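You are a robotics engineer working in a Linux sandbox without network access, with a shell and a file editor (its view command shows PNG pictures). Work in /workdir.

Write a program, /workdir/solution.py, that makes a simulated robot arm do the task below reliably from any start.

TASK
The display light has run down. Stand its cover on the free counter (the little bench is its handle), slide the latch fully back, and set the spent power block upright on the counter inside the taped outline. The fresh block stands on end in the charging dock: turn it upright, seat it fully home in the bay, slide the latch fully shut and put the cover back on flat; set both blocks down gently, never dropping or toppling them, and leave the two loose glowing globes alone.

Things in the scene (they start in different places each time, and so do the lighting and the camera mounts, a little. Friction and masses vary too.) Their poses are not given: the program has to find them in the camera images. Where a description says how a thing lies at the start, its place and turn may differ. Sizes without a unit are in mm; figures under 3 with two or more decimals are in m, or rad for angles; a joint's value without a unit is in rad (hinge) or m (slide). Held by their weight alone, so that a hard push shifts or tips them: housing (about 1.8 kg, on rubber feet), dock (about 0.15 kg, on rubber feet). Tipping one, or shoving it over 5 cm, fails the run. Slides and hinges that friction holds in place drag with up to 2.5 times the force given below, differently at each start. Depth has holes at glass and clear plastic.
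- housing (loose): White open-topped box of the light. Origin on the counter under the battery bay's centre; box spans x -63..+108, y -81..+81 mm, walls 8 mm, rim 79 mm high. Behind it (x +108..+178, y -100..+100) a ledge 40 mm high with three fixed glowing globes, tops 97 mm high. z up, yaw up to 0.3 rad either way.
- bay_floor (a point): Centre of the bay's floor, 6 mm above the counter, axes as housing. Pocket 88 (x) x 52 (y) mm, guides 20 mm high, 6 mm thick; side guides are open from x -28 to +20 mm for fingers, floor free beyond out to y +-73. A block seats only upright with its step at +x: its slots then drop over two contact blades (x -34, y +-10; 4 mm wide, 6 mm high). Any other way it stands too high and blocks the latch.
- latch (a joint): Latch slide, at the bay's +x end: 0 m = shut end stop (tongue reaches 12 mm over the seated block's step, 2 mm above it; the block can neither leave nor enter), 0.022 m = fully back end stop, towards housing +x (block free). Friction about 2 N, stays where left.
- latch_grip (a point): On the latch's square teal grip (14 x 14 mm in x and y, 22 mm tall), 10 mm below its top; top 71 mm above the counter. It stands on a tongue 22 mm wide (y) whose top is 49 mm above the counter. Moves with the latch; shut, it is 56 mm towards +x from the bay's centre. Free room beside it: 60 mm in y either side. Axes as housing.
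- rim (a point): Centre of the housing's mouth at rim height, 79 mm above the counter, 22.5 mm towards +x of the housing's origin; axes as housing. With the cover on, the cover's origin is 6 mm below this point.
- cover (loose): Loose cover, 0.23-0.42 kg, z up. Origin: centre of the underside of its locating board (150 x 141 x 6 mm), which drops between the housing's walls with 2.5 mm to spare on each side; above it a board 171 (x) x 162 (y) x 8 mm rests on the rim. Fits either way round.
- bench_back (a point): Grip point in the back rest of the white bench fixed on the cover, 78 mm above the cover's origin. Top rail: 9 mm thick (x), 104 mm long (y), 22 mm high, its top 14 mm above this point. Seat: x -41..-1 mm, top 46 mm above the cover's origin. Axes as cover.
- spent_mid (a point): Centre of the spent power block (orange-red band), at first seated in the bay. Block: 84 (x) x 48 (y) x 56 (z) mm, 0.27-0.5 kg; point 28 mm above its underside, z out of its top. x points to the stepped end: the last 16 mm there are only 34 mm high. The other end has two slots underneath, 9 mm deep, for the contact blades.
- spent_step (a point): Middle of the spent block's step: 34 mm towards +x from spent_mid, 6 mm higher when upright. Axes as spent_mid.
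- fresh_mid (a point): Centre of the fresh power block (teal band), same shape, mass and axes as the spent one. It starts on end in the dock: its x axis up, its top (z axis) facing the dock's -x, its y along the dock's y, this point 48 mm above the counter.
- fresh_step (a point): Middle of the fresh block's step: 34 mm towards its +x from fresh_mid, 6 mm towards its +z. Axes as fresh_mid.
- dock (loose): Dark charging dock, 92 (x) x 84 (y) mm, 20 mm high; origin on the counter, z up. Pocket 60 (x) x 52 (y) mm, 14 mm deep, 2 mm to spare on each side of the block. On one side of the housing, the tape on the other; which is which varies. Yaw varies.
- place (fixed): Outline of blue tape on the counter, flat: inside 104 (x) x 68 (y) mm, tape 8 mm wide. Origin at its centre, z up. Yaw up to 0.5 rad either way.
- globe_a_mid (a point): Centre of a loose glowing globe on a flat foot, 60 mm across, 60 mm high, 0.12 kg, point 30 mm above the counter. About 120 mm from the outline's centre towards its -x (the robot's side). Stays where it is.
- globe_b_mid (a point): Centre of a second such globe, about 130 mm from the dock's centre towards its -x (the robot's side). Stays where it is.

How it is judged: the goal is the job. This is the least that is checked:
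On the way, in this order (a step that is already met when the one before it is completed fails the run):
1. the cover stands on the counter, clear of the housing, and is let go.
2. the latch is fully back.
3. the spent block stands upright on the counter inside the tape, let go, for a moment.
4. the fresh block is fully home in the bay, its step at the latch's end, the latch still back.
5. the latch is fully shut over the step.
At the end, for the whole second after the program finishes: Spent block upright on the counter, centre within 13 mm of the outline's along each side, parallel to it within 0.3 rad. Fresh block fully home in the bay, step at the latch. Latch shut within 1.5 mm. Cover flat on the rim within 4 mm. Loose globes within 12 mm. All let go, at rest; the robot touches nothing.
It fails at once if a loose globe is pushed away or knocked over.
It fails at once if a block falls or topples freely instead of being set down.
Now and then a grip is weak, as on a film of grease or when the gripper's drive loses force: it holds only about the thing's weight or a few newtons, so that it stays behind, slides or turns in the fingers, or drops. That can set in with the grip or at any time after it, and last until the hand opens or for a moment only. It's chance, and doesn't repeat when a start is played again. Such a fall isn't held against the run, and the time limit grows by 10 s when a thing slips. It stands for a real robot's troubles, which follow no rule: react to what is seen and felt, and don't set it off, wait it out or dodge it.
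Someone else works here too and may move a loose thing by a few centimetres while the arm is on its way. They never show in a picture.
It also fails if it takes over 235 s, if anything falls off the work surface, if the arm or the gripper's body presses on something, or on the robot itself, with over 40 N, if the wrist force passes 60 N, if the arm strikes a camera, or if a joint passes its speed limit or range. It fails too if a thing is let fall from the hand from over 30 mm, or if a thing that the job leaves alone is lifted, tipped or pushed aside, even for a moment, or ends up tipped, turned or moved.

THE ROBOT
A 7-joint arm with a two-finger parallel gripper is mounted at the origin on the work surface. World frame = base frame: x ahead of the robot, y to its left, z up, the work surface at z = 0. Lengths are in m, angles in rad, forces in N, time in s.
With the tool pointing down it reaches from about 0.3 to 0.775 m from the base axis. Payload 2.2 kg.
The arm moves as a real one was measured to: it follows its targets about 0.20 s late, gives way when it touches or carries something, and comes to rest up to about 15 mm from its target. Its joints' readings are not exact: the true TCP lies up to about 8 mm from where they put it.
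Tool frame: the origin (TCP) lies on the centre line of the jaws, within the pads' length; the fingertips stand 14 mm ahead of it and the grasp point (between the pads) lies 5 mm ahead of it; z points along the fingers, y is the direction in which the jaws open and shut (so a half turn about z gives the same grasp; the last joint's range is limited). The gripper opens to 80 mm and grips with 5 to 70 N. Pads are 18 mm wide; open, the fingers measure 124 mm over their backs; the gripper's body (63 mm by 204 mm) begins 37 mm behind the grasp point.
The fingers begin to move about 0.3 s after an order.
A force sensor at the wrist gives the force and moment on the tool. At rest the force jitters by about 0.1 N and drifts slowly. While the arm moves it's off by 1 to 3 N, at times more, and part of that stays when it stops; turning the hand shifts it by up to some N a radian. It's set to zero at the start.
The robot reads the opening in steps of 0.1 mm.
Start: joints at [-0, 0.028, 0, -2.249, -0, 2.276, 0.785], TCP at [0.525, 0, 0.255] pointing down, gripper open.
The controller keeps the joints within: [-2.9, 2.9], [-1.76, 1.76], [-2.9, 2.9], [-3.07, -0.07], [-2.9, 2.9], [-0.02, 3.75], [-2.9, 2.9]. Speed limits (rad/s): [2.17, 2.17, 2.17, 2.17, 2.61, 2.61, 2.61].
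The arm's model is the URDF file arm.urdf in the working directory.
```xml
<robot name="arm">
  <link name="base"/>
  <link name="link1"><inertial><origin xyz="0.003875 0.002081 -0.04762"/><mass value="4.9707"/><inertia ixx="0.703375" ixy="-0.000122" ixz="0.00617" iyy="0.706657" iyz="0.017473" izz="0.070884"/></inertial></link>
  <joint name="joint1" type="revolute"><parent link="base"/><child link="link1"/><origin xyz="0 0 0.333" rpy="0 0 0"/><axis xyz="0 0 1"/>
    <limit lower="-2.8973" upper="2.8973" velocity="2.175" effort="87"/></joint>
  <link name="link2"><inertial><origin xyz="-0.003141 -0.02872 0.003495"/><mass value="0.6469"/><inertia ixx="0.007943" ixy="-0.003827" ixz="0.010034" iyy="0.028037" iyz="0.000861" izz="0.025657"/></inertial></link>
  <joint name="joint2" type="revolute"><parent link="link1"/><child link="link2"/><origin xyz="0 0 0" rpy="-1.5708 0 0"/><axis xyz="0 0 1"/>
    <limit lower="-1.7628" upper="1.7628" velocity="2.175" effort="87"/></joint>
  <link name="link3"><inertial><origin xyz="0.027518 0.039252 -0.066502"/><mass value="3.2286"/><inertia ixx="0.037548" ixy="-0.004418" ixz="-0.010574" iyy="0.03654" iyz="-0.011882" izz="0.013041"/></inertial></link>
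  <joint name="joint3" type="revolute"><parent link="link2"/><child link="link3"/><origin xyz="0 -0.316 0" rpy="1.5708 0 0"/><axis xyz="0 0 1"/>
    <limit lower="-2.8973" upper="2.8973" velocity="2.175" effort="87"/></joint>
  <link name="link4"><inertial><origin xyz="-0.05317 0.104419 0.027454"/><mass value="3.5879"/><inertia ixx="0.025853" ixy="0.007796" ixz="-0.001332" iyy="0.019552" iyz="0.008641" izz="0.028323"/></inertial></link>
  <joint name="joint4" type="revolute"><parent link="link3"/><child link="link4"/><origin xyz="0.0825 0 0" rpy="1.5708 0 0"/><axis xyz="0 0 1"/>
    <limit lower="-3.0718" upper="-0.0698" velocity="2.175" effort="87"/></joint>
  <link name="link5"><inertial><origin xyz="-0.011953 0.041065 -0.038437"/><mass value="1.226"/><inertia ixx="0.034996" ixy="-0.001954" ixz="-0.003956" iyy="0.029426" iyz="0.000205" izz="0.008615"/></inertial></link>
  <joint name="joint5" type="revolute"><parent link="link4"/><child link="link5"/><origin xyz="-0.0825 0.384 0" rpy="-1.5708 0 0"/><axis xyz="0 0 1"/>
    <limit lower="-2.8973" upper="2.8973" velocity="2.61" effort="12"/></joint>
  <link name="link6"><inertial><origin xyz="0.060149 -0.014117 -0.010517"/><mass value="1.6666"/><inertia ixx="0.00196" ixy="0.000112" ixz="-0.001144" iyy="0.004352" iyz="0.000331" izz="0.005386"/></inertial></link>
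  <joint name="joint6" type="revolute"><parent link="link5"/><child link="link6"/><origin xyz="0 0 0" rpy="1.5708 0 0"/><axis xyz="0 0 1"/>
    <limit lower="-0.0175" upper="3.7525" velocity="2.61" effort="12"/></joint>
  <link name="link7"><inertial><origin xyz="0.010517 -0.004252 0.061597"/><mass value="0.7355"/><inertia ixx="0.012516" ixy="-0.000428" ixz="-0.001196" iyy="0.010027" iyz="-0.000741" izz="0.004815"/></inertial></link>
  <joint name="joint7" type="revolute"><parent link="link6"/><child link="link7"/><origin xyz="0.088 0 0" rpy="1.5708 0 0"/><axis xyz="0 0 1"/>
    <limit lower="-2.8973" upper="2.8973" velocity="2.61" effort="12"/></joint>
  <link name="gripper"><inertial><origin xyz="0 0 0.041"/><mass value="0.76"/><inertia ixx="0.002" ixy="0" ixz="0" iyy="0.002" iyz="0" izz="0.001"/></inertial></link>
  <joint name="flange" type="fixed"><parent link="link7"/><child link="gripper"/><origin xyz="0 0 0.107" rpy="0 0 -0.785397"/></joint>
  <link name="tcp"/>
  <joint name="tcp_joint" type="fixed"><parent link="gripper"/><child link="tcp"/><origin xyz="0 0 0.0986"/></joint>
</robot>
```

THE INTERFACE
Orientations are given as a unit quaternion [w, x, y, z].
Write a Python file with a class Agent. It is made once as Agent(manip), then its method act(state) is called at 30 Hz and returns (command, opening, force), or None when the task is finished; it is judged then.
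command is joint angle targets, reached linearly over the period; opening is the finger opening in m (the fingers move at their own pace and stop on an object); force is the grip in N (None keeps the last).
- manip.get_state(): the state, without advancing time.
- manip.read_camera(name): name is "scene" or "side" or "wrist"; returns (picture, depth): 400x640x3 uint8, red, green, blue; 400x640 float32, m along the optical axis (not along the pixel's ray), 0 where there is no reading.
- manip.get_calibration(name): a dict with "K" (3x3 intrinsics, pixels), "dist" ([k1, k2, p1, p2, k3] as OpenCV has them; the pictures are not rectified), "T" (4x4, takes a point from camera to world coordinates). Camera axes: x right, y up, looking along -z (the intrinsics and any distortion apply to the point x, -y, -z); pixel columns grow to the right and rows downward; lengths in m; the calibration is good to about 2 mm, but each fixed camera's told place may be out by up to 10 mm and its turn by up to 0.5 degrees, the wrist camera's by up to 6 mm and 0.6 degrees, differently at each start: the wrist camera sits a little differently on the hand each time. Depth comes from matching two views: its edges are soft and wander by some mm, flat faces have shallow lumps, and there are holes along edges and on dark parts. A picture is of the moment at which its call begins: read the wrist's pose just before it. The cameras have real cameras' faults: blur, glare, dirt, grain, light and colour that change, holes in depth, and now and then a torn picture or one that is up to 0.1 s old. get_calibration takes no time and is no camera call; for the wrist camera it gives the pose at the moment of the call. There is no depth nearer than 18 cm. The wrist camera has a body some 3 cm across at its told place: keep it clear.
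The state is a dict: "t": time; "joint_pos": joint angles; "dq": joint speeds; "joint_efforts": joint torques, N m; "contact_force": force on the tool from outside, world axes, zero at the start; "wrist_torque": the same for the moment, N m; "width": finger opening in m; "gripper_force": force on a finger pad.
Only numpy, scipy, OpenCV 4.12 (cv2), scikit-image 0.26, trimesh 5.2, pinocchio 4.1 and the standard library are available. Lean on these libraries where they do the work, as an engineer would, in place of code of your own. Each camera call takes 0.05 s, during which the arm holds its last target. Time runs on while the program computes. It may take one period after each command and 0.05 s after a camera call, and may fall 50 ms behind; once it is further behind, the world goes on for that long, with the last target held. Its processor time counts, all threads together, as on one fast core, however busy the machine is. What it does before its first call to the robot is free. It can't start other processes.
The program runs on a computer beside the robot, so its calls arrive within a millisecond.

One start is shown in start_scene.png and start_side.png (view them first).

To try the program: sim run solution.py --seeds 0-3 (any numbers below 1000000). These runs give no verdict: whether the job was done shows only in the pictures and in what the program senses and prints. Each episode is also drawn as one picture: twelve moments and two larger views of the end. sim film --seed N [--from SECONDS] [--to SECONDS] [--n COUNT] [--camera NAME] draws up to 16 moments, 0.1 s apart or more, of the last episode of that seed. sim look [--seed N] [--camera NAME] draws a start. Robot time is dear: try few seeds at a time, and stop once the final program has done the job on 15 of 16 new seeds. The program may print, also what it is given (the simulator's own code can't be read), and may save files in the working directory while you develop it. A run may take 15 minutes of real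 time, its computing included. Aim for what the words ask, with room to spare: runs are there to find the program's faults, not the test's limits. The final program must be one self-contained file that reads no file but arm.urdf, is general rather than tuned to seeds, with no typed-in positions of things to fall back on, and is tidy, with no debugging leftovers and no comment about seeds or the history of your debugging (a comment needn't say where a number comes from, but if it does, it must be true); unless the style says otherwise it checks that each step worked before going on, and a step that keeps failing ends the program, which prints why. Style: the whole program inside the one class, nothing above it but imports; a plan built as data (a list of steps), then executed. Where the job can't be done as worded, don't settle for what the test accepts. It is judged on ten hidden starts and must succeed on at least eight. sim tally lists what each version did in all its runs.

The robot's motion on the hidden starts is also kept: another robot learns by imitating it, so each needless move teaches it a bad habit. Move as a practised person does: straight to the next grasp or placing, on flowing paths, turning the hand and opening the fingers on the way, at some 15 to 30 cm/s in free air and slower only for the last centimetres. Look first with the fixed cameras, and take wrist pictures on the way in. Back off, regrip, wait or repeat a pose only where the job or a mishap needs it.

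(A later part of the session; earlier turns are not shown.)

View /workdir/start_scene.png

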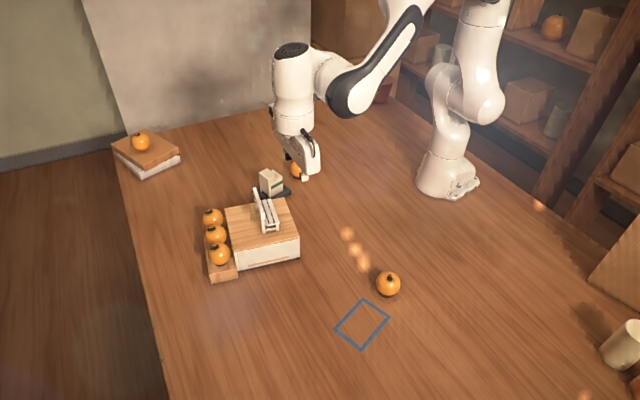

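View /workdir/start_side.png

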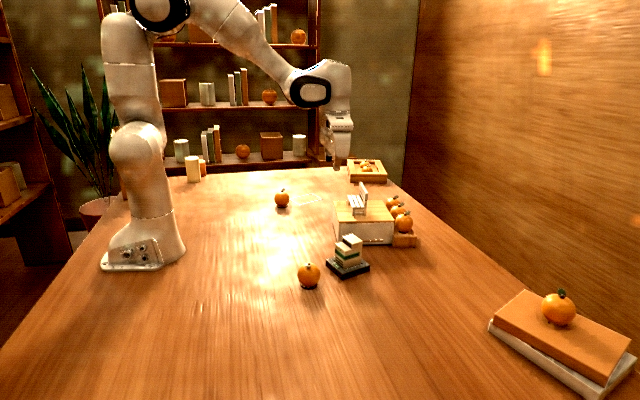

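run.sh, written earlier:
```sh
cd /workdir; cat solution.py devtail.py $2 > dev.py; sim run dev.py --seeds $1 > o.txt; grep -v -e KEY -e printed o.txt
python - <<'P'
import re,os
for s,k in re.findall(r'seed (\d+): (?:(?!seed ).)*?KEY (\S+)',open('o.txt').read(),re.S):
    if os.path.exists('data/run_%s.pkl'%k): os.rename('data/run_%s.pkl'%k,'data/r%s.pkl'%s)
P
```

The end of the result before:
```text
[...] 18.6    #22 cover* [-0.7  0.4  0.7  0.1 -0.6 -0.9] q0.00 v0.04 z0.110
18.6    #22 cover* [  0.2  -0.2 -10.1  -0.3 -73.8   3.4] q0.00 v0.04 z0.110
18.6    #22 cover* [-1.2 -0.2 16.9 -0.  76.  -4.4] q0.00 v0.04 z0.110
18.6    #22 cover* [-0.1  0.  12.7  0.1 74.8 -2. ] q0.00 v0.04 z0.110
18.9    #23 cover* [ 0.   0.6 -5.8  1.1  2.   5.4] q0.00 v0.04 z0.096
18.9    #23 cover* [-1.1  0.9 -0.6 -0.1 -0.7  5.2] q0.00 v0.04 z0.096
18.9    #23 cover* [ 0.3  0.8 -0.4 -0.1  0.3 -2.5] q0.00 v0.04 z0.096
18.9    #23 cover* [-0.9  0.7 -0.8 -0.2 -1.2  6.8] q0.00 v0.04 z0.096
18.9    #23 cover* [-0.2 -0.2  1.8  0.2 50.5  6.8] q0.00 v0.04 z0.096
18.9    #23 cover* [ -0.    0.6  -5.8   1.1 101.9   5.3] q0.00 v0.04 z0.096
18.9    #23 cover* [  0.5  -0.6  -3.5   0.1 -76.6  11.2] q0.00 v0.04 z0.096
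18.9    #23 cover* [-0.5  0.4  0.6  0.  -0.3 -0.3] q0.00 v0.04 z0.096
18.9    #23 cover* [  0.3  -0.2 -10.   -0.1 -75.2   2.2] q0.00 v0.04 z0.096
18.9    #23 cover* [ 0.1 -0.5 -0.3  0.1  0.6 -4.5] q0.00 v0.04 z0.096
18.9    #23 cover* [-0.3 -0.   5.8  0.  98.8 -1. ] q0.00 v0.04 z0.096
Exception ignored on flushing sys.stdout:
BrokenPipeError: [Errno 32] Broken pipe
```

```bash
cd /workdir; cat > e.py <<'E'
from ed import *
edit(
("""            self.see_grip(self.wrist_view())
            self.at[name] = self.hand() @ self.grip
""","""            if not any(self.see_grip(self.wrist_view()) for _ in range(2)):
                self.seen_grip = None  # it has to be set down by touch alone
            self.at[name] = self.hand() @ self.grip
"""),
("        in_hand = not self.held or self.see_grip(view)\n","        in_hand = not self.held or self.seen_grip is None or self.see_grip(view)\n"),
)
E
python e.py; bash run.sh 20 f3.py; python show.py 20 e | head -22
```

```text
seed 20: ran (65.18 s, 5.53 s of it while the program computed)
  peaks (forces smoothed over 0.04 s; joint_speed as a share of its limit): {'wrist_N': 10.56, 'joint_speed': 0.8}
    DROP 0 cover 0.054303259378941864
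    4.8 s, stand the cover on the counter: the cover slipped from the fingers; trying again.
    20.8 s, stand the cover on the counter: the cover is not to be seen; trying again.
    38.9 s, seat the fresh block in the bay: the grip is weak; trying again.
    END 63.3
seed 20 drawn, picture: /workdir/pics/film_49_20.png
1 run
== seed 20
3.4 picked cover [ 0.8  0.  -0.1  0.  -0.1  0. ] 0.008664 59.99958336353302 [606.4 -33.   73.    0.    0.   29.3]
8.9 found cover [ 478.5  -38.6   45.9   12.1 -644.3   26.6] [0.6 0.  0.8] counter
14.7 picked cover [ -0.3 -12.7   0.8   0.    3.4  -0. ] 0.00969 57.97282105428167 [ 478.2  -39.9   45.9   11.6 -644.3   25.2]
23.3 landed cover [-0.2 -0.1  5.3 -3.9  0.4 -0.1] [-1.63 -0.38  4.56  0.22  0.27  0.06]
23.9 released cover counter [401.7 -40.2  -0.    0.    0.   31.1]
28.4 latch 0.022 seat [606.4 -33.   73.    0.    0.   29.3]
30.3 picked spent [ 0.4 -0.  -0.4 -0.   0.7  0. ] 0.047652 60.0006902217865 [583.1 -32.8  34.    0.    0.   32. ]
33.8 landed spent [ 1.1  0.1 -0.4  1.3 -2.9 -1.1] [-0.85 -1.58  6.99 -0.32  0.37  0.01]
34.2 released spent tape [ 0.8  0.1  0.   0.  -0.  -1.9]
38.8 picked fresh [ 0.3 -0.  -0.5  0.  -1.  -0. ] 0.047652 59.99625384807587 [  484.1  -280.2    48.    178.6 -1563.4   178.6]
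40.5 found fresh [  484.   -280.     48.    178.2 -1563.4   178.2] [1. 0. 0.] dock
41.5 picked fresh [ 0.2 -0.  -0.5 -0.  -1.   0. ] 0.047652 59.996724128723145 [  484.1  -280.     48.    178.8 -1563.4   178.8]
44.1 landed fresh [ 0.5 -0.   1.2 -3.4  1.2  0.2] [ 0.11  0.8   4.87  0.11  0.92 -0.2 ]
47.4 picked fresh [-3.5 -0.   2.5 -0.  -6.3 -0. ] 0.047652 60.00095307826996 [ 508.2 -383.3   28.     0.     0.   235.4]
51.5 landed fresh [-0.   0.1  0.3 -0.2 -0.3 -0.2] [-1.66  0.03  3.92  0.03  0.46  0.  ]
52.0 released fresh housing [ 0.1  0.2  0.   0.  -0.   0.7]
55.5 latch 0.0 seat [606.4 -33.   73.    0.    0.   29.3]
58.8 picked cover [-0.2 -0.  -0.   0.  -1.4  0. ] 0.008664 60.00031292438507 [401.9 -39.9  -0.    0.    0.   32.9]
61.8 landed cover [ 0.4 -1.   0.2 -1.9 -1.7 -0.3] [-3.1   0.72  7.1   0.09  0.69 -0.01]
62.3 released cover housing [0.9 0.6 0.  0.  0.  0.7]
```

```bash
cd /workdir; md5sum solution.py; sim run solution.py --seeds 100-103
```

```text
f7f4cd09c9f23d5820e15d99886183cc  solution.py
seed 100: ran (44.37 s, 1.23 s of it while the program computed)
  peaks (forces smoothed over 0.04 s; joint_speed as a share of its limit): {'wrist_N': 11.6, 'joint_speed': 0.64}
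seed 101: ran (43.97 s, 1.02 s of it while the program computed)
  peaks (forces smoothed over 0.04 s; joint_speed as a share of its limit): {'wrist_N': 9.96, 'joint_speed': 0.81}
seed 102: ran (50.44 s, 1.41 s of it while the program computed)
  peaks (forces smoothed over 0.04 s; joint_speed as a share of its limit): {'wrist_N': 10.6, 'joint_speed': 0.64}
  printed:
    13.5 s, set the spent block in the outline: the grip is weak; trying again.
    24.5 s, seat the fresh block in the bay: the grip is weak; trying again.
seed 103: ran (44.99 s, 0.57 s of it while the program computed)
  peaks (forces smoothed over 0.04 s; joint_speed as a share of its limit): {'wrist_N': 8.79, 'joint_speed': 0.63}
seed 100 drawn, picture: /workdir/pics/film_53_100.png
seed 101 drawn, picture: /workdir/pics/film_53_101.png
seed 102 drawn, picture: /workdir/pics/film_53_102.png
seed 103 drawn, picture: /workdir/pics/film_53_103.png
4 run
```

```bash
cd /workdir; cat > ends.py <<'E'
import sys,glob,cv2,numpy as np
ims=[]
for s in sys.argv[1:]:
    f=sorted(glob.glob(f'pics/film_*_{s}.png'))[-1]; im=cv2.imread(f)[450:].copy()
    cv2.putText(im,s,(20,300),0,1.2,(0,0,255),3); ims.append(cv2.resize(im,None,fx=.8,fy=.8,interpolation=cv2.INTER_AREA))
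cv2.imwrite('a.png',np.vstack([np.hstack(ims[i:i+2]) for i in range(0,len(ims),2)]))
E
python ends.py 100 101 102 103; sim film --seed 100 --from 31 --to 37.5 --n 8 --camera wrist; sim tally | tail -12
```

View /workdir/a.png

```text
picture: /workdir/pics/part_1_100.png
version 8, dev.py: 4 runs, on seeds 4-7; peak wrist force 11 N, highest fall 0 mm, largest shift of a thing to be left alone 0 mm
version 9, dev.py: 4 runs, on seeds 8-11; peak wrist force 10 N, highest fall 0 mm, largest shift of a thing to be left alone 0 mm
version 10, dev.py: 3 runs, on seeds 12-14; peak wrist force 13 N, highest fall 0 mm, largest shift of a thing to be left alone 0 mm
version 11, dev.py: 4 runs, on seeds 15-18; peak wrist force 36 N, highest fall 56 mm, largest shift of a thing to be left alone 1 mm
version 12, dev.py: 1 runs, on seeds 16; peak wrist force 18 N, highest fall 44 mm, largest shift of a thing to be left alone 0 mm
version 13, dev.py: 3 runs, on seeds 19-21; peak wrist force 24 N, highest fall 28 mm, largest shift of a thing to be left alone 0 mm
version 14, dev.py: 1 runs, on seeds 22; peak wrist force 10 N, highest fall 0 mm, largest shift of a thing to be left alone 0 mm
version 15, dev.py: 1 runs, on seeds 20; peak wrist force 10 N, highest fall 54 mm, largest shift of a thing to be left alone 1 mm
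version 16, dev.py: 1 runs, on seeds 20; peak wrist force 9 N, highest fall 63 mm, largest shift of a thing to be left alone 0 mm
version 17, dev.py: 1 runs, on seeds 20; peak wrist force 8 N, highest fall 12 mm, largest shift of a thing to be left alone 0 mm
version 18, dev.py: 1 runs, on seeds 20; peak wrist force 11 N, highest fall 16 mm, largest shift of a thing to be left alone 0 mm
version 19, solution.py as it stands: 4 runs, on seeds 100-103; peak wrist force 12 N, highest fall 0 mm, largest shift of a thing to be left alone 0 mm
```

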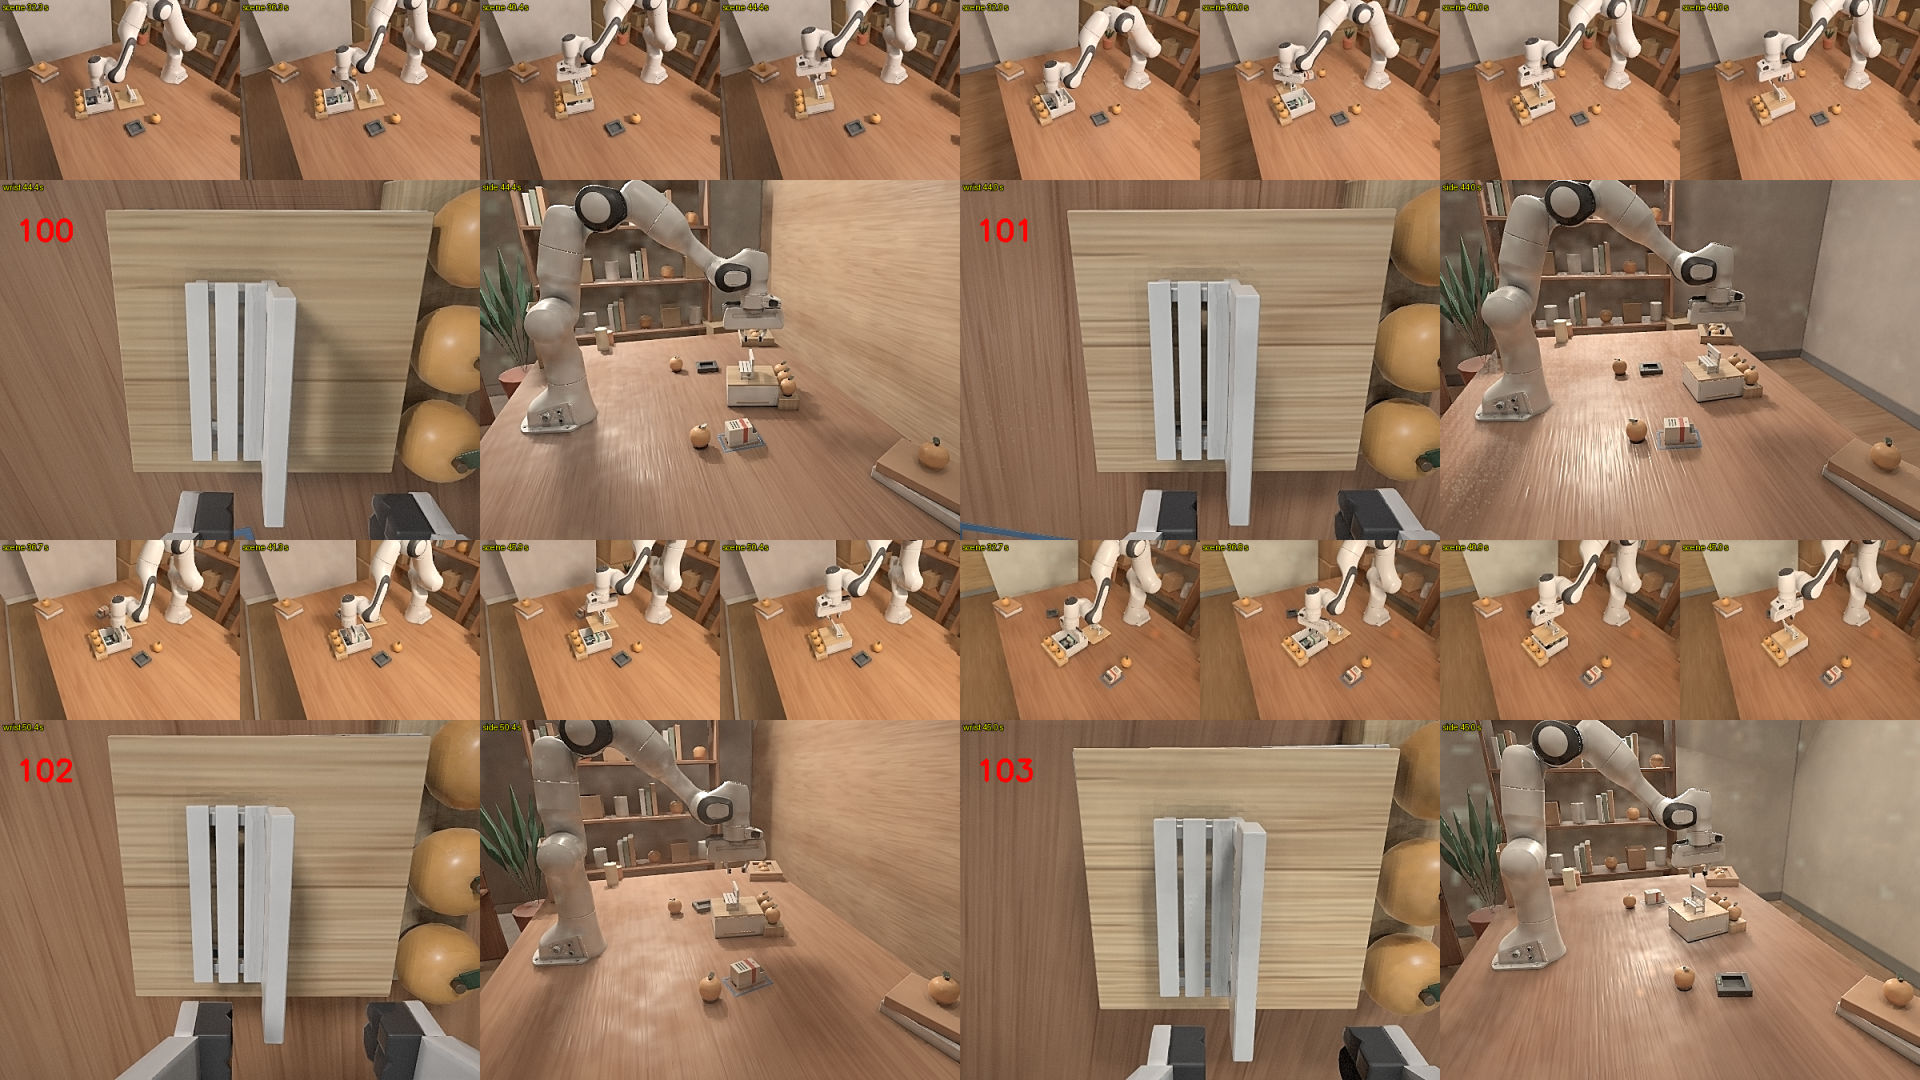

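View /workdir/pics/part_1_100.png

```bash
cd /workdir; sim run solution.py --seeds 104-107; python ends.py 104 105 106 107
```

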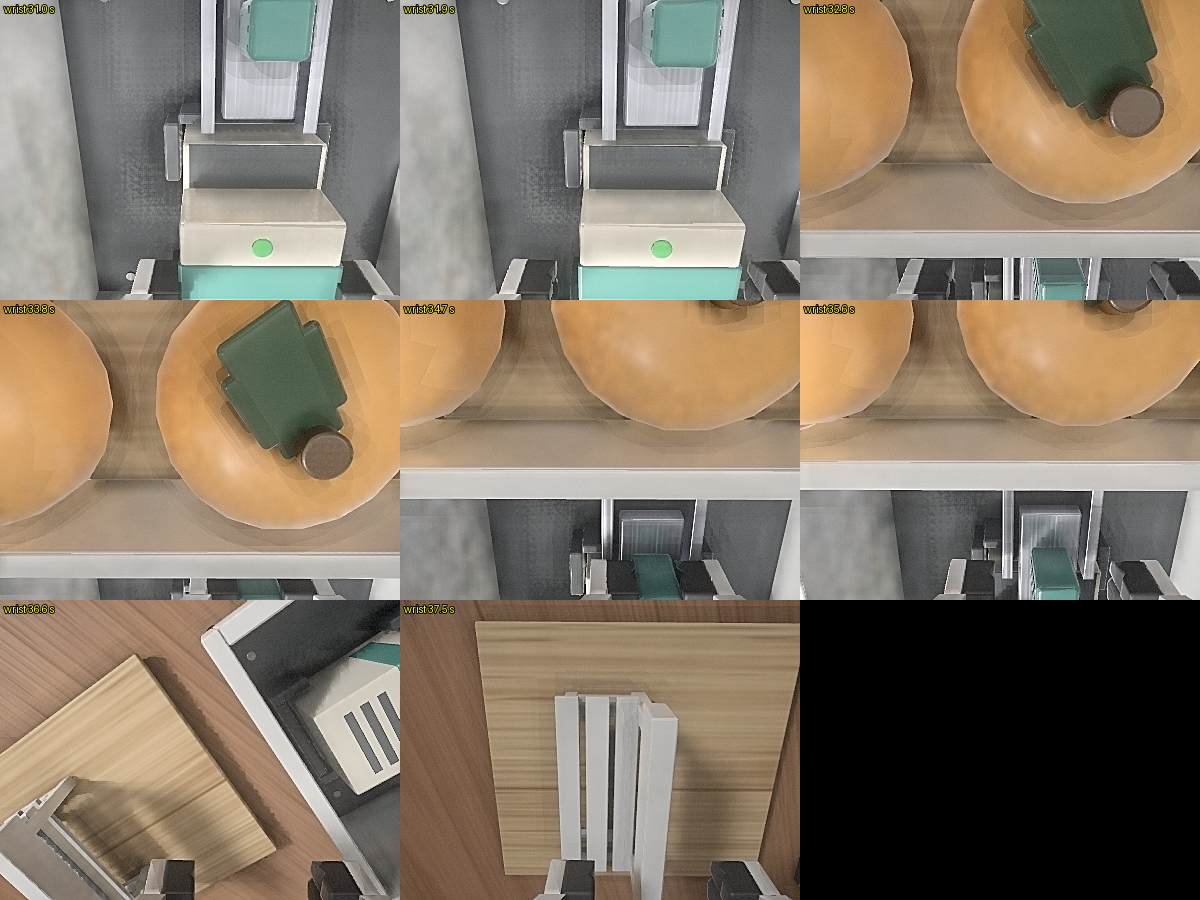

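```text
seed 104: ran (45.77 s, 0.92 s of it while the program computed)
  peaks (forces smoothed over 0.04 s; joint_speed as a share of its limit): {'wrist_N': 10.08, 'joint_speed': 0.63}
seed 105: ran (56.59 s, 1.26 s of it while the program computed)
  peaks (forces smoothed over 0.04 s; joint_speed as a share of its limit): {'wrist_N': 10.44, 'joint_speed': 0.63}
  printed:
    13.3 s, set the spent block in the outline: the grip is weak; trying again.
    19.6 s, set the spent block in the outline: the spent has turned in the fingers; trying again.
seed 106: ran (45.15 s, 1.22 s of it while the program computed)
  peaks (forces smoothed over 0.04 s; joint_speed as a share of its limit): {'wrist_N': 10.66, 'joint_speed': 0.63}
seed 107: ran (47.16 s, 1.21 s of it while the program computed)
  peaks (forces smoothed over 0.04 s; joint_speed as a share of its limit): {'wrist_N': 10.07, 'joint_speed': 0.63}
  printed:
    3.5 s, stand the cover on the counter: the grip is weak; trying again.
seed 104 drawn, picture: /workdir/pics/film_57_104.png
seed 105 drawn, picture: /workdir/pics/film_57_105.png
seed 106 drawn, picture: /workdir/pics/film_57_106.png
seed 107 drawn, picture: /workdir/pics/film_57_107.png
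4 run
```

View /workdir/a.png

```bash
cd /workdir; sim film --seed 105 --from 16.5 --to 29 --n 16 --camera wrist; sim tally | tail -1
```

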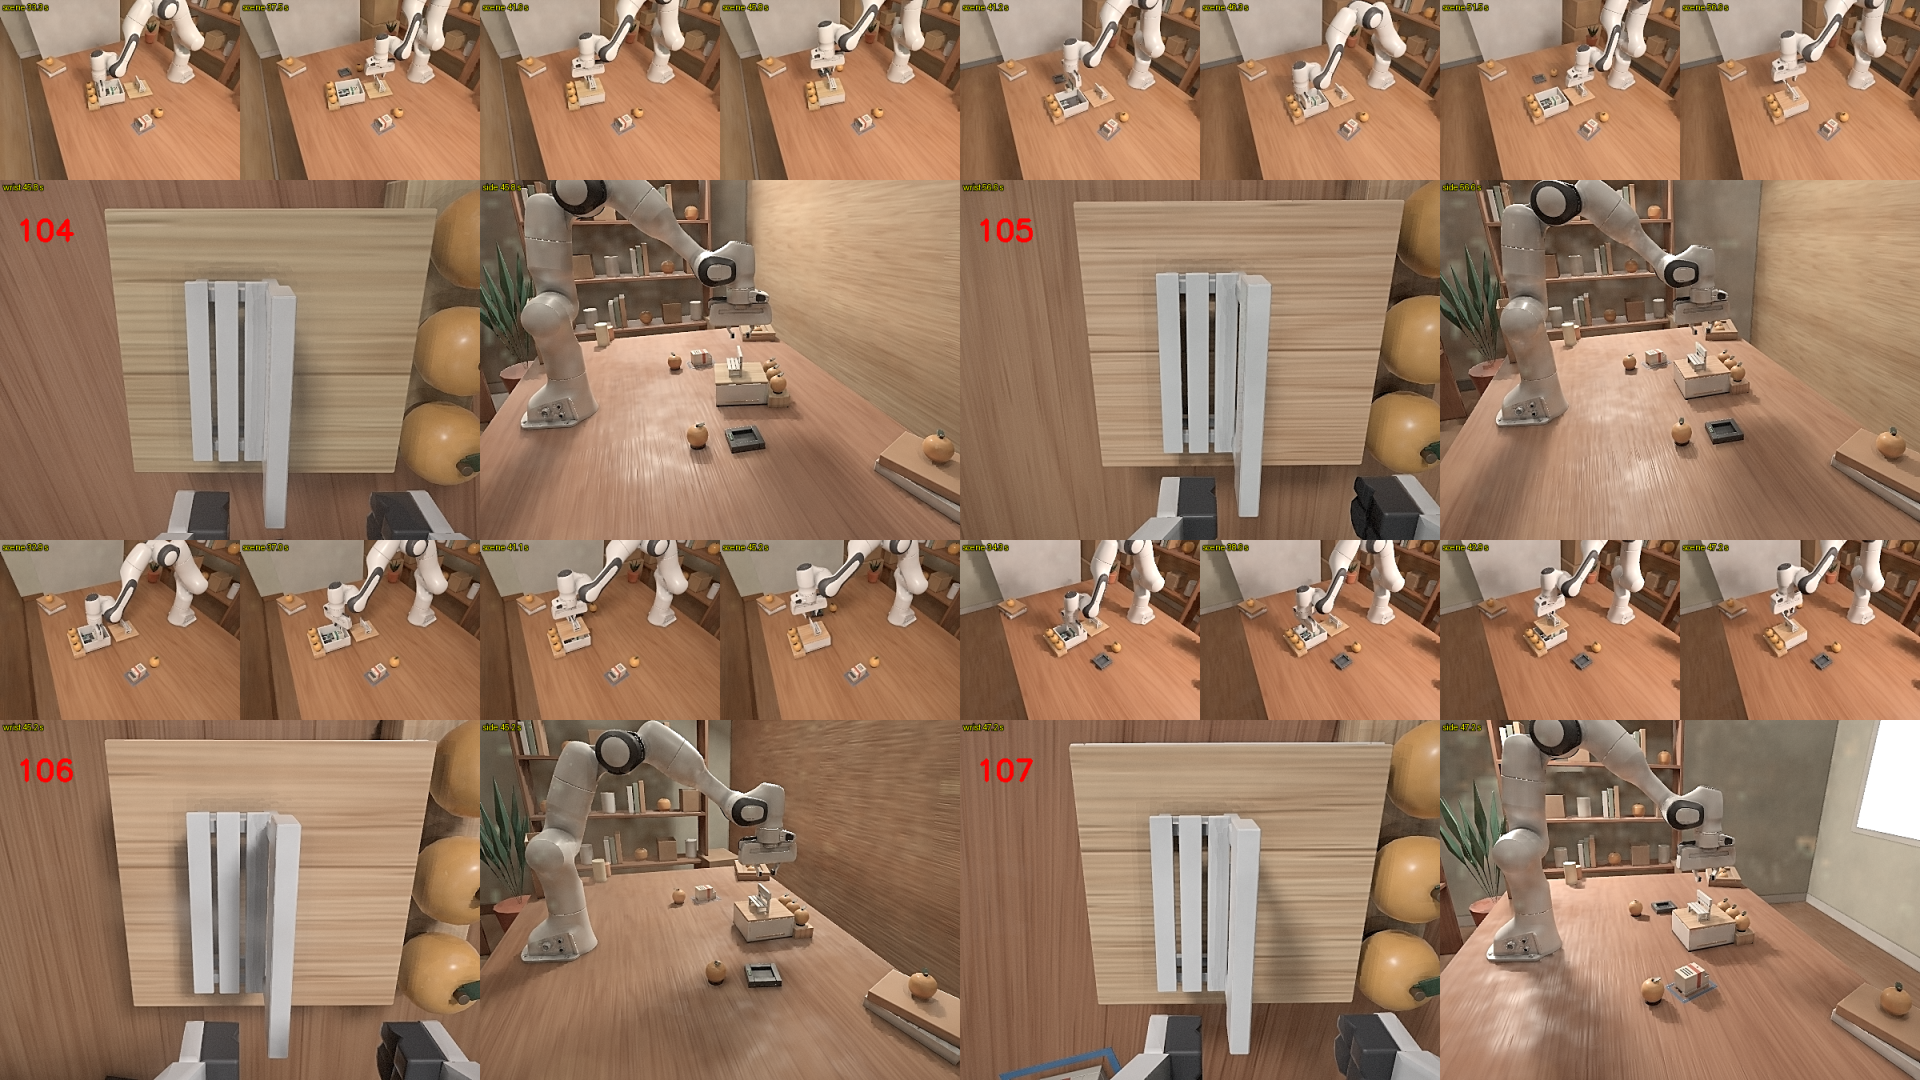

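```text
picture: /workdir/pics/part_2_105.png
version 19, solution.py as it stands: 8 runs, on seeds 100-107; peak wrist force 12 N, highest fall 2 mm, largest shift of a thing to be left alone 0 mm
```

View /workdir/pics/part_2_105.png

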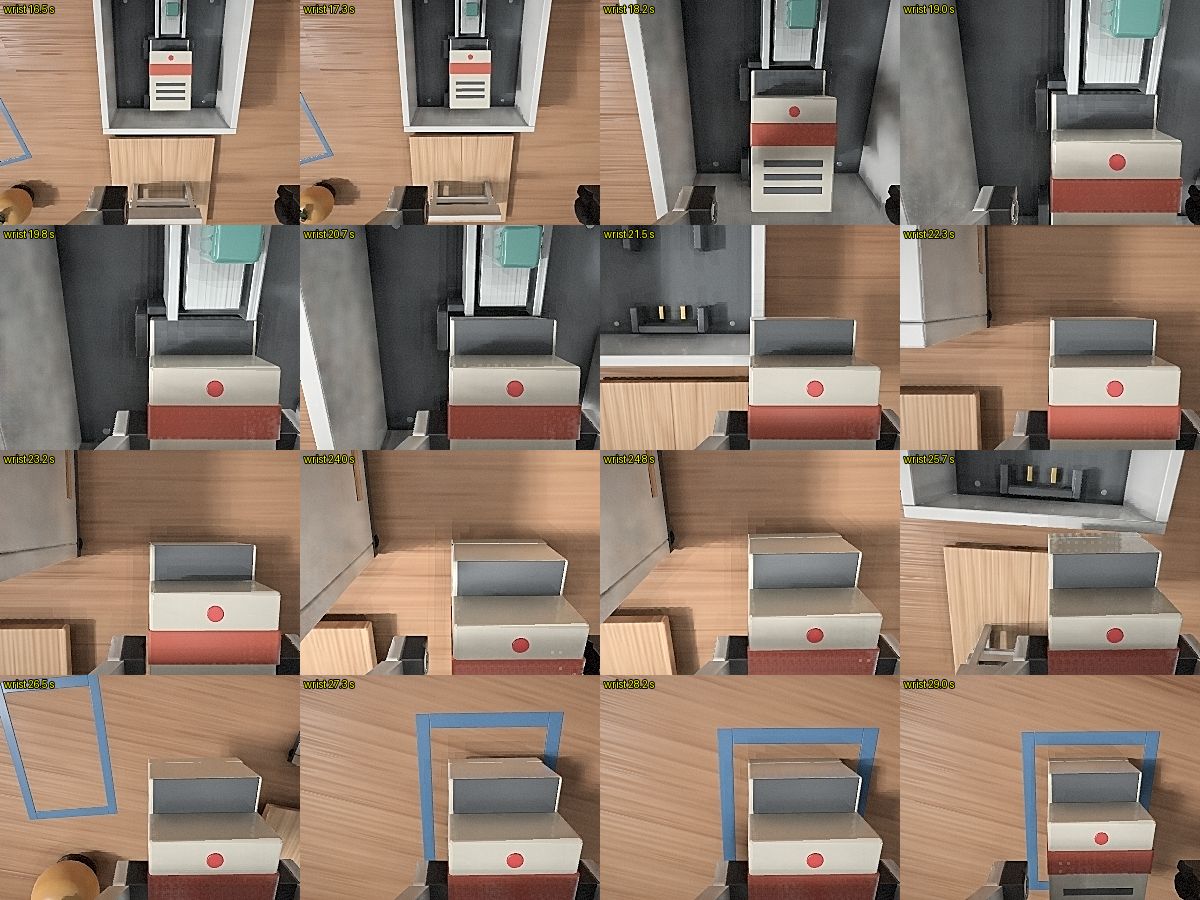

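```bash
cd /workdir; sim run solution.py --seeds 108-111; python ends.py 108 109 110 111
```

View /workdir/a.png

```text
seed 108: ran (48.14 s, 0.82 s of it while the program computed)
  peaks (forces smoothed over 0.04 s; joint_speed as a share of its limit): {'wrist_N': 9.74, 'joint_speed': 0.63}
  printed:
    27.8 s, seat the fresh block in the bay: the grip is weak; trying again.
seed 109: ran (44.5 s, 1.12 s of it while the program computed)
  peaks (forces smoothed over 0.04 s; joint_speed as a share of its limit): {'wrist_N': 10.06, 'joint_speed': 0.74}
seed 110: ran (43.6 s, 0.77 s of it while the program computed)
  peaks (forces smoothed over 0.04 s; joint_speed as a share of its limit): {'wrist_N': 9.46, 'joint_speed': 0.67}
seed 111: ran (43.83 s, 0.68 s of it while the program computed)
  peaks (forces smoothed over 0.04 s; joint_speed as a share of its limit): {'wrist_N': 8.77, 'joint_speed': 0.76}
seed 108 drawn, picture: /workdir/pics/film_61_108.png
seed 109 drawn, picture: /workdir/pics/film_61_109.png
seed 110 drawn, picture: /workdir/pics/film_61_110.png
seed 111 drawn, picture: /workdir/pics/film_61_111.png
4 run
```

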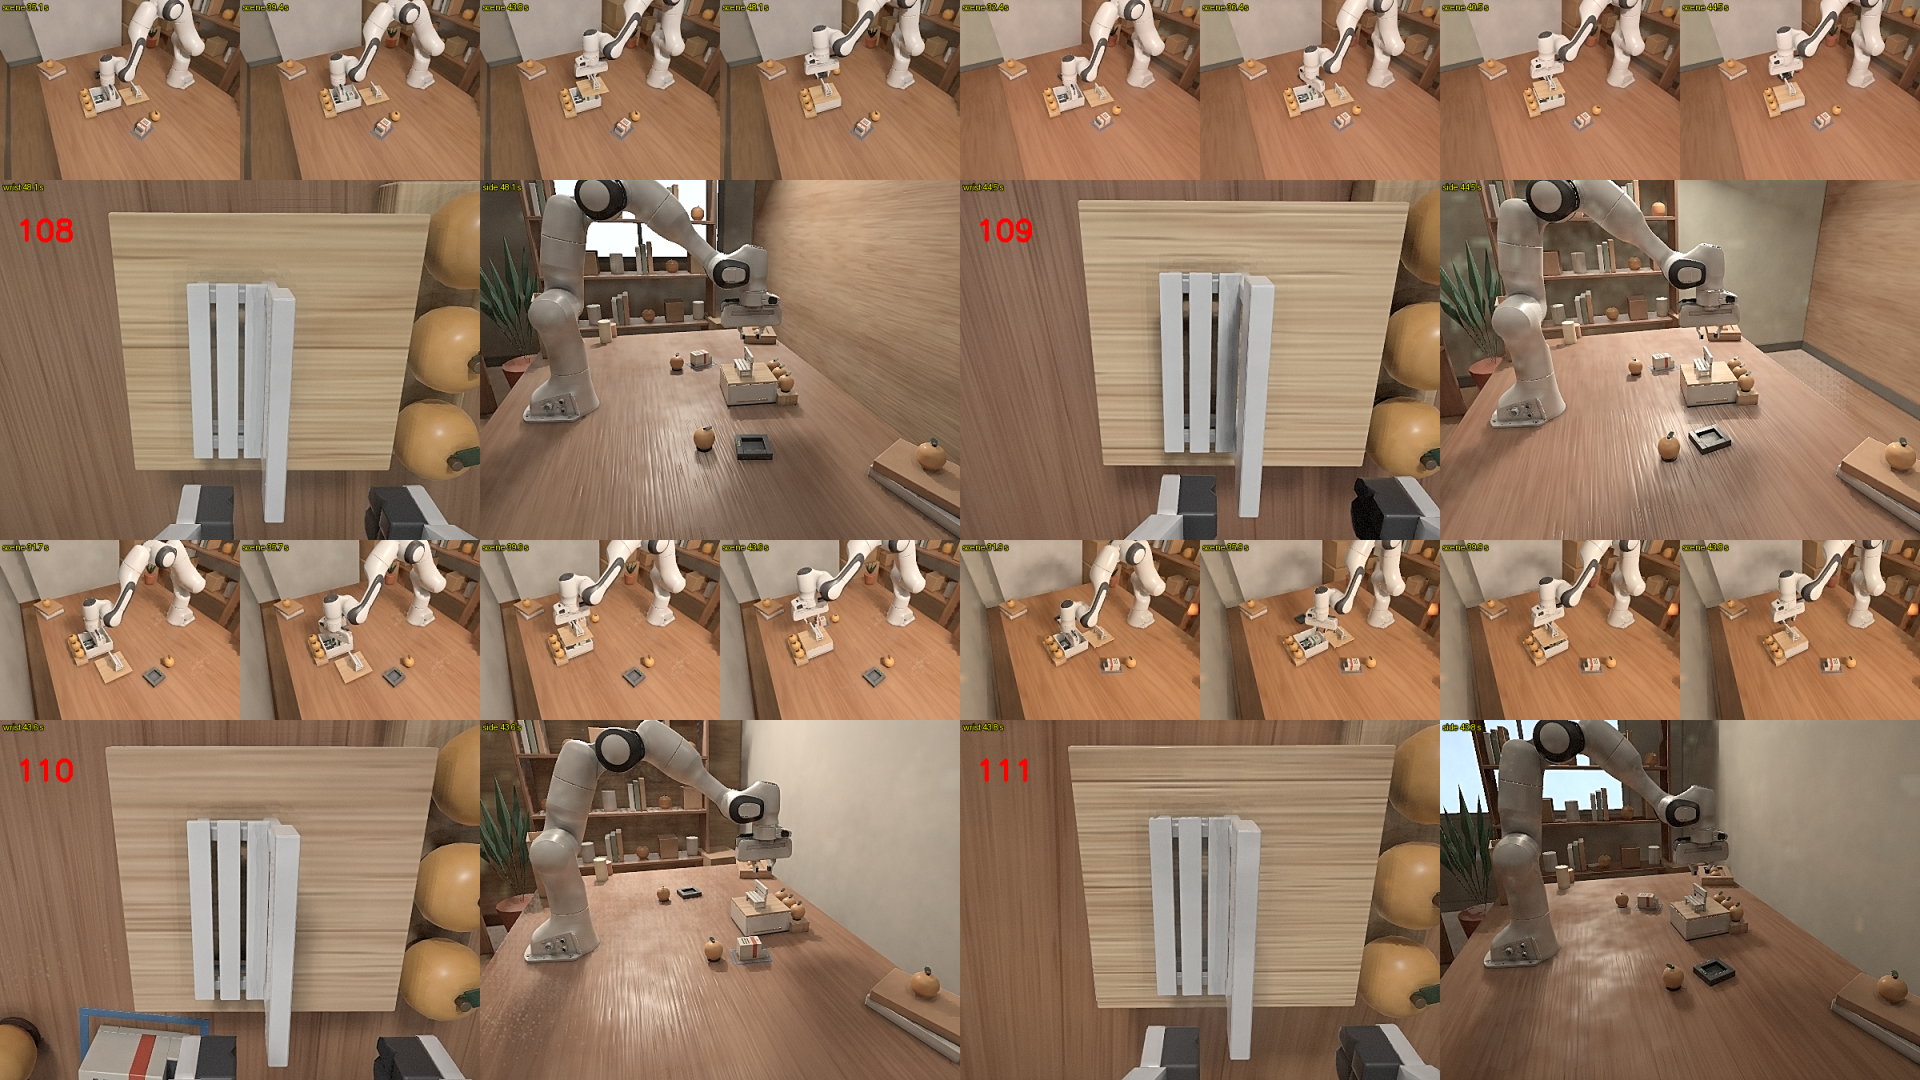

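```bash
cd /workdir; sim run solution.py --seeds 112-115; python ends.py 112 113 114 115; sim tally; md5sum solution.py; grep -n -i -E 'seed|debug|open\(|print' solution.py
```

View /workdir/a.png

```text
seed 112: ran (43.18 s, 1.02 s of it while the program computed)
  peaks (forces smoothed over 0.04 s; joint_speed as a share of its limit): {'wrist_N': 10.01, 'joint_speed': 0.7}
seed 113: ran (47.15 s, 1.15 s of it while the program computed)
  peaks (forces smoothed over 0.04 s; joint_speed as a share of its limit): {'wrist_N': 9.44, 'joint_speed': 0.67}
  printed:
    13.2 s, set the spent block in the outline: the grip is weak; trying again.
seed 114: ran (44.88 s, 0.82 s of it while the program computed)
  peaks (forces smoothed over 0.04 s; joint_speed as a share of its limit): {'wrist_N': 9.71, 'joint_speed': 0.74}
seed 115: ran (53.32 s, 1.02 s of it while the program computed)
  peaks (forces smoothed over 0.04 s; joint_speed as a share of its limit): {'wrist_N': 9.75, 'joint_speed': 0.63}
  printed:
    13.4 s, set the spent block in the outline: the grip is weak; trying again.
    24.6 s, seat the fresh block in the bay: the grip is weak; trying again.
    44.9 s, put the cover back: the grip is weak; trying again.
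seed 112 drawn, picture: /workdir/pics/film_65_112.png
seed 113 drawn, picture: /workdir/pics/film_65_113.png
seed 114 drawn, picture: /workdir/pics/film_65_114.png
seed 115 drawn, picture: /workdir/pics/film_65_115.png
4 run
versions 1-7: 25 runs
version 8, dev.py: 4 runs, on seeds 4-7; peak wrist force 11 N, highest fall 0 mm, largest shift of a thing to be left alone 0 mm
version 9, dev.py: 4 runs, on seeds 8-11; peak wrist force 10 N, highest fall 0 mm, largest shift of a thing to be left alone 0 mm
version 10, dev.py: 3 runs, on seeds 12-14; peak wrist force 13 N, highest fall 0 mm, largest shift of a thing to be left alone 0 mm
version 11, dev.py: 4 runs, on seeds 15-18; peak wrist force 36 N, highest fall 56 mm, largest shift of a thing to be left alone 1 mm
version 12, dev.py: 1 runs, on seeds 16; peak wrist force 18 N, highest fall 44 mm, largest shift of a thing to be left alone 0 mm
version 13, dev.py: 3 runs, on seeds 19-21; peak wrist force 24 N, highest fall 28 mm, largest shift of a thing to be left alone 0 mm
version 14, dev.py: 1 runs, on seeds 22; peak wrist force 10 N, highest fall 0 mm, largest shift of a thing to be left alone 0 mm
version 15, dev.py: 1 runs, on seeds 20; peak wrist force 10 N, highest fall 54 mm, largest shift of a thing to be left alone 1 mm
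version 16, dev.py: 1 runs, on seeds 20; peak wrist force 9 N, highest fall 63 mm, largest shift of a thing to be left alone 0 mm
version 17, dev.py: 1 runs, on seeds 20; peak wrist force 8 N, highest fall 12 mm, largest shift of a thing to be left alone 0 mm
version 18, dev.py: 1 runs, on seeds 20; peak wrist force 11 N, highest fall 16 mm, largest shift of a thing to be left alone 0 mm
version 19, solution.py as it stands: 16 runs, on seeds 100-115; peak wrist force 12 N, highest fall 2 mm, largest shift of a thing to be left alone 0 mm
f7f4cd09c9f23d5820e15d99886183cc  solution.py
138:                    print(f"Giving up: could not {label}: {mishap}.")
140:                print(f"{self.state['t']:.1f} s, {label}: {mishap}; trying again.")
224:        yield from self.open(0.068 if sign > 0 else 0.04, 0.02)
279:        yield from self.open(0.068, 0.05)
400:        yield from self.open(self.held_width + 0.02, self.held_width + 0.002)
474:            yield from self.open(max(opening, self.opening), opening - 0.025)
500:    def open(self, opening, enough):
515:        yield from self.open(max(self.held_width + 0.02, 0.04), self.held_width + 0.004)
584:            yield from self.open(self.held_width + 0.02, self.held_width + 0.012)
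```

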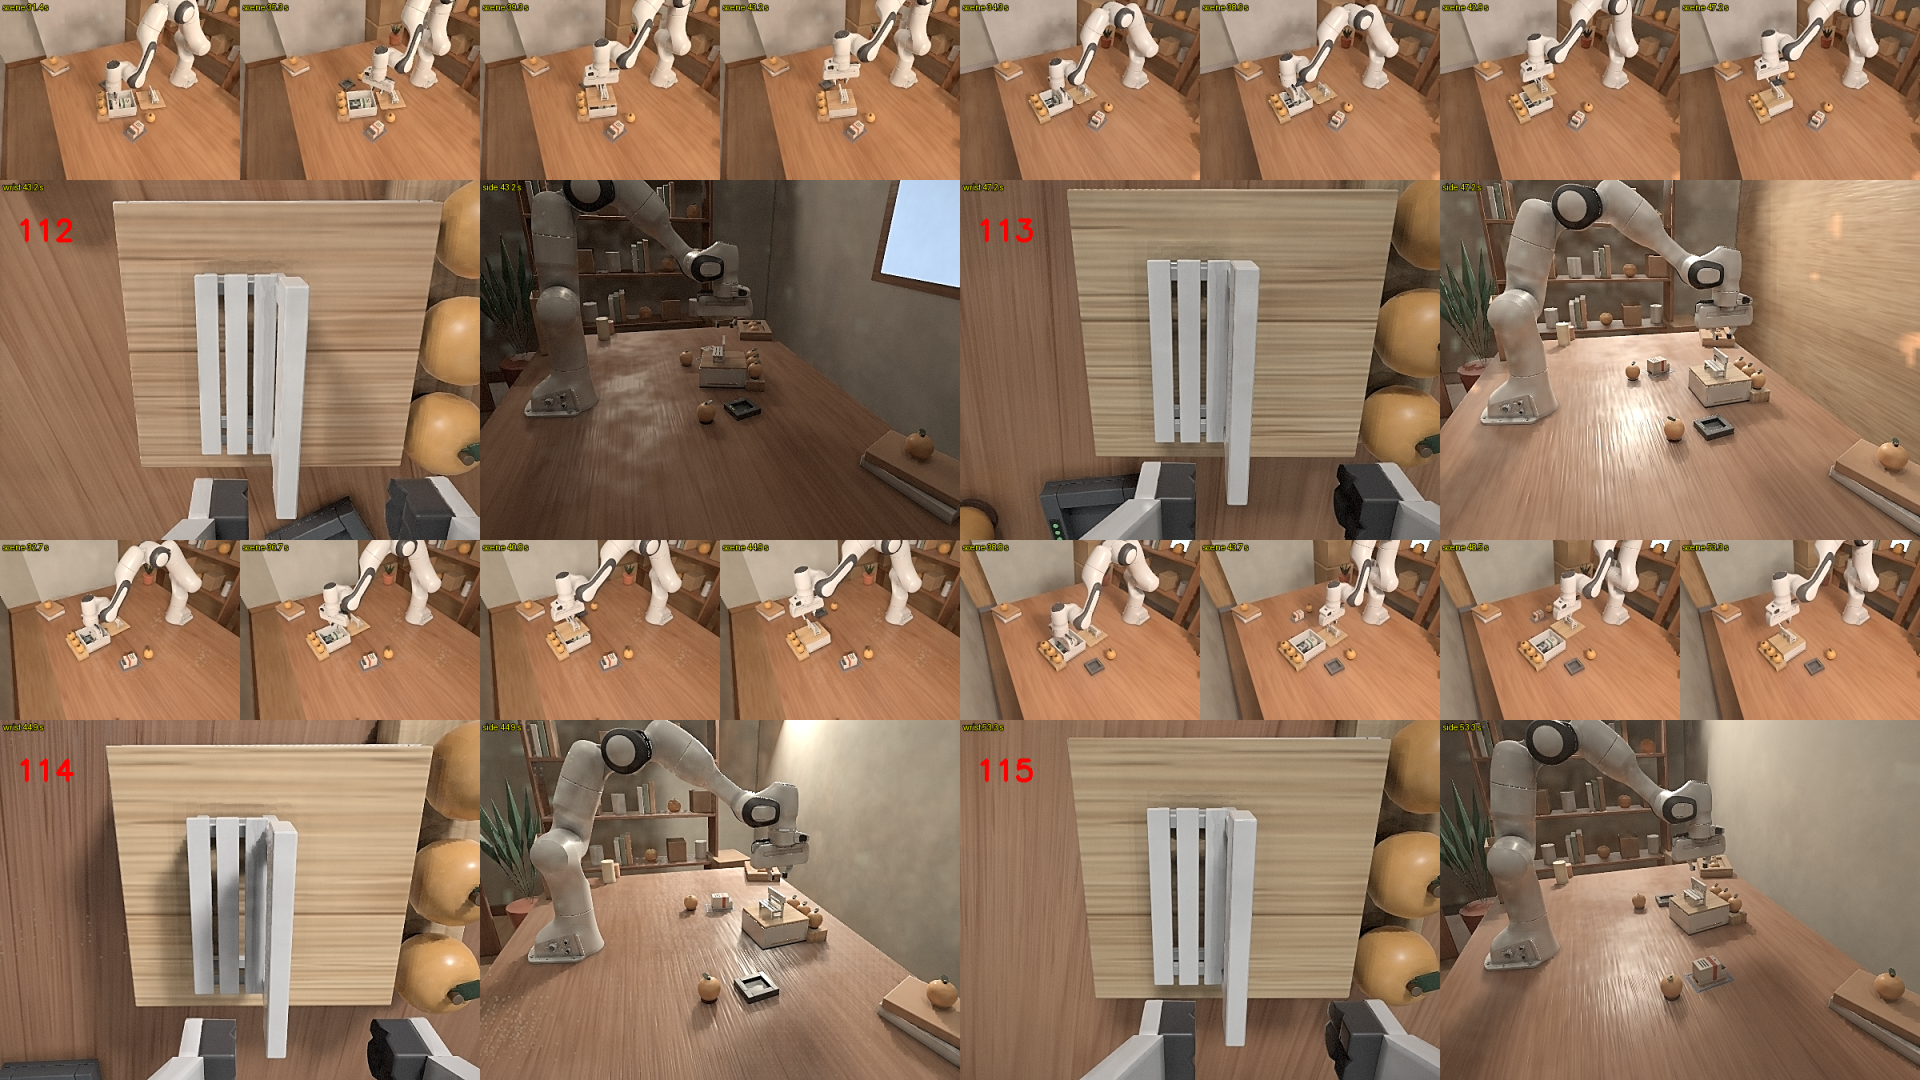

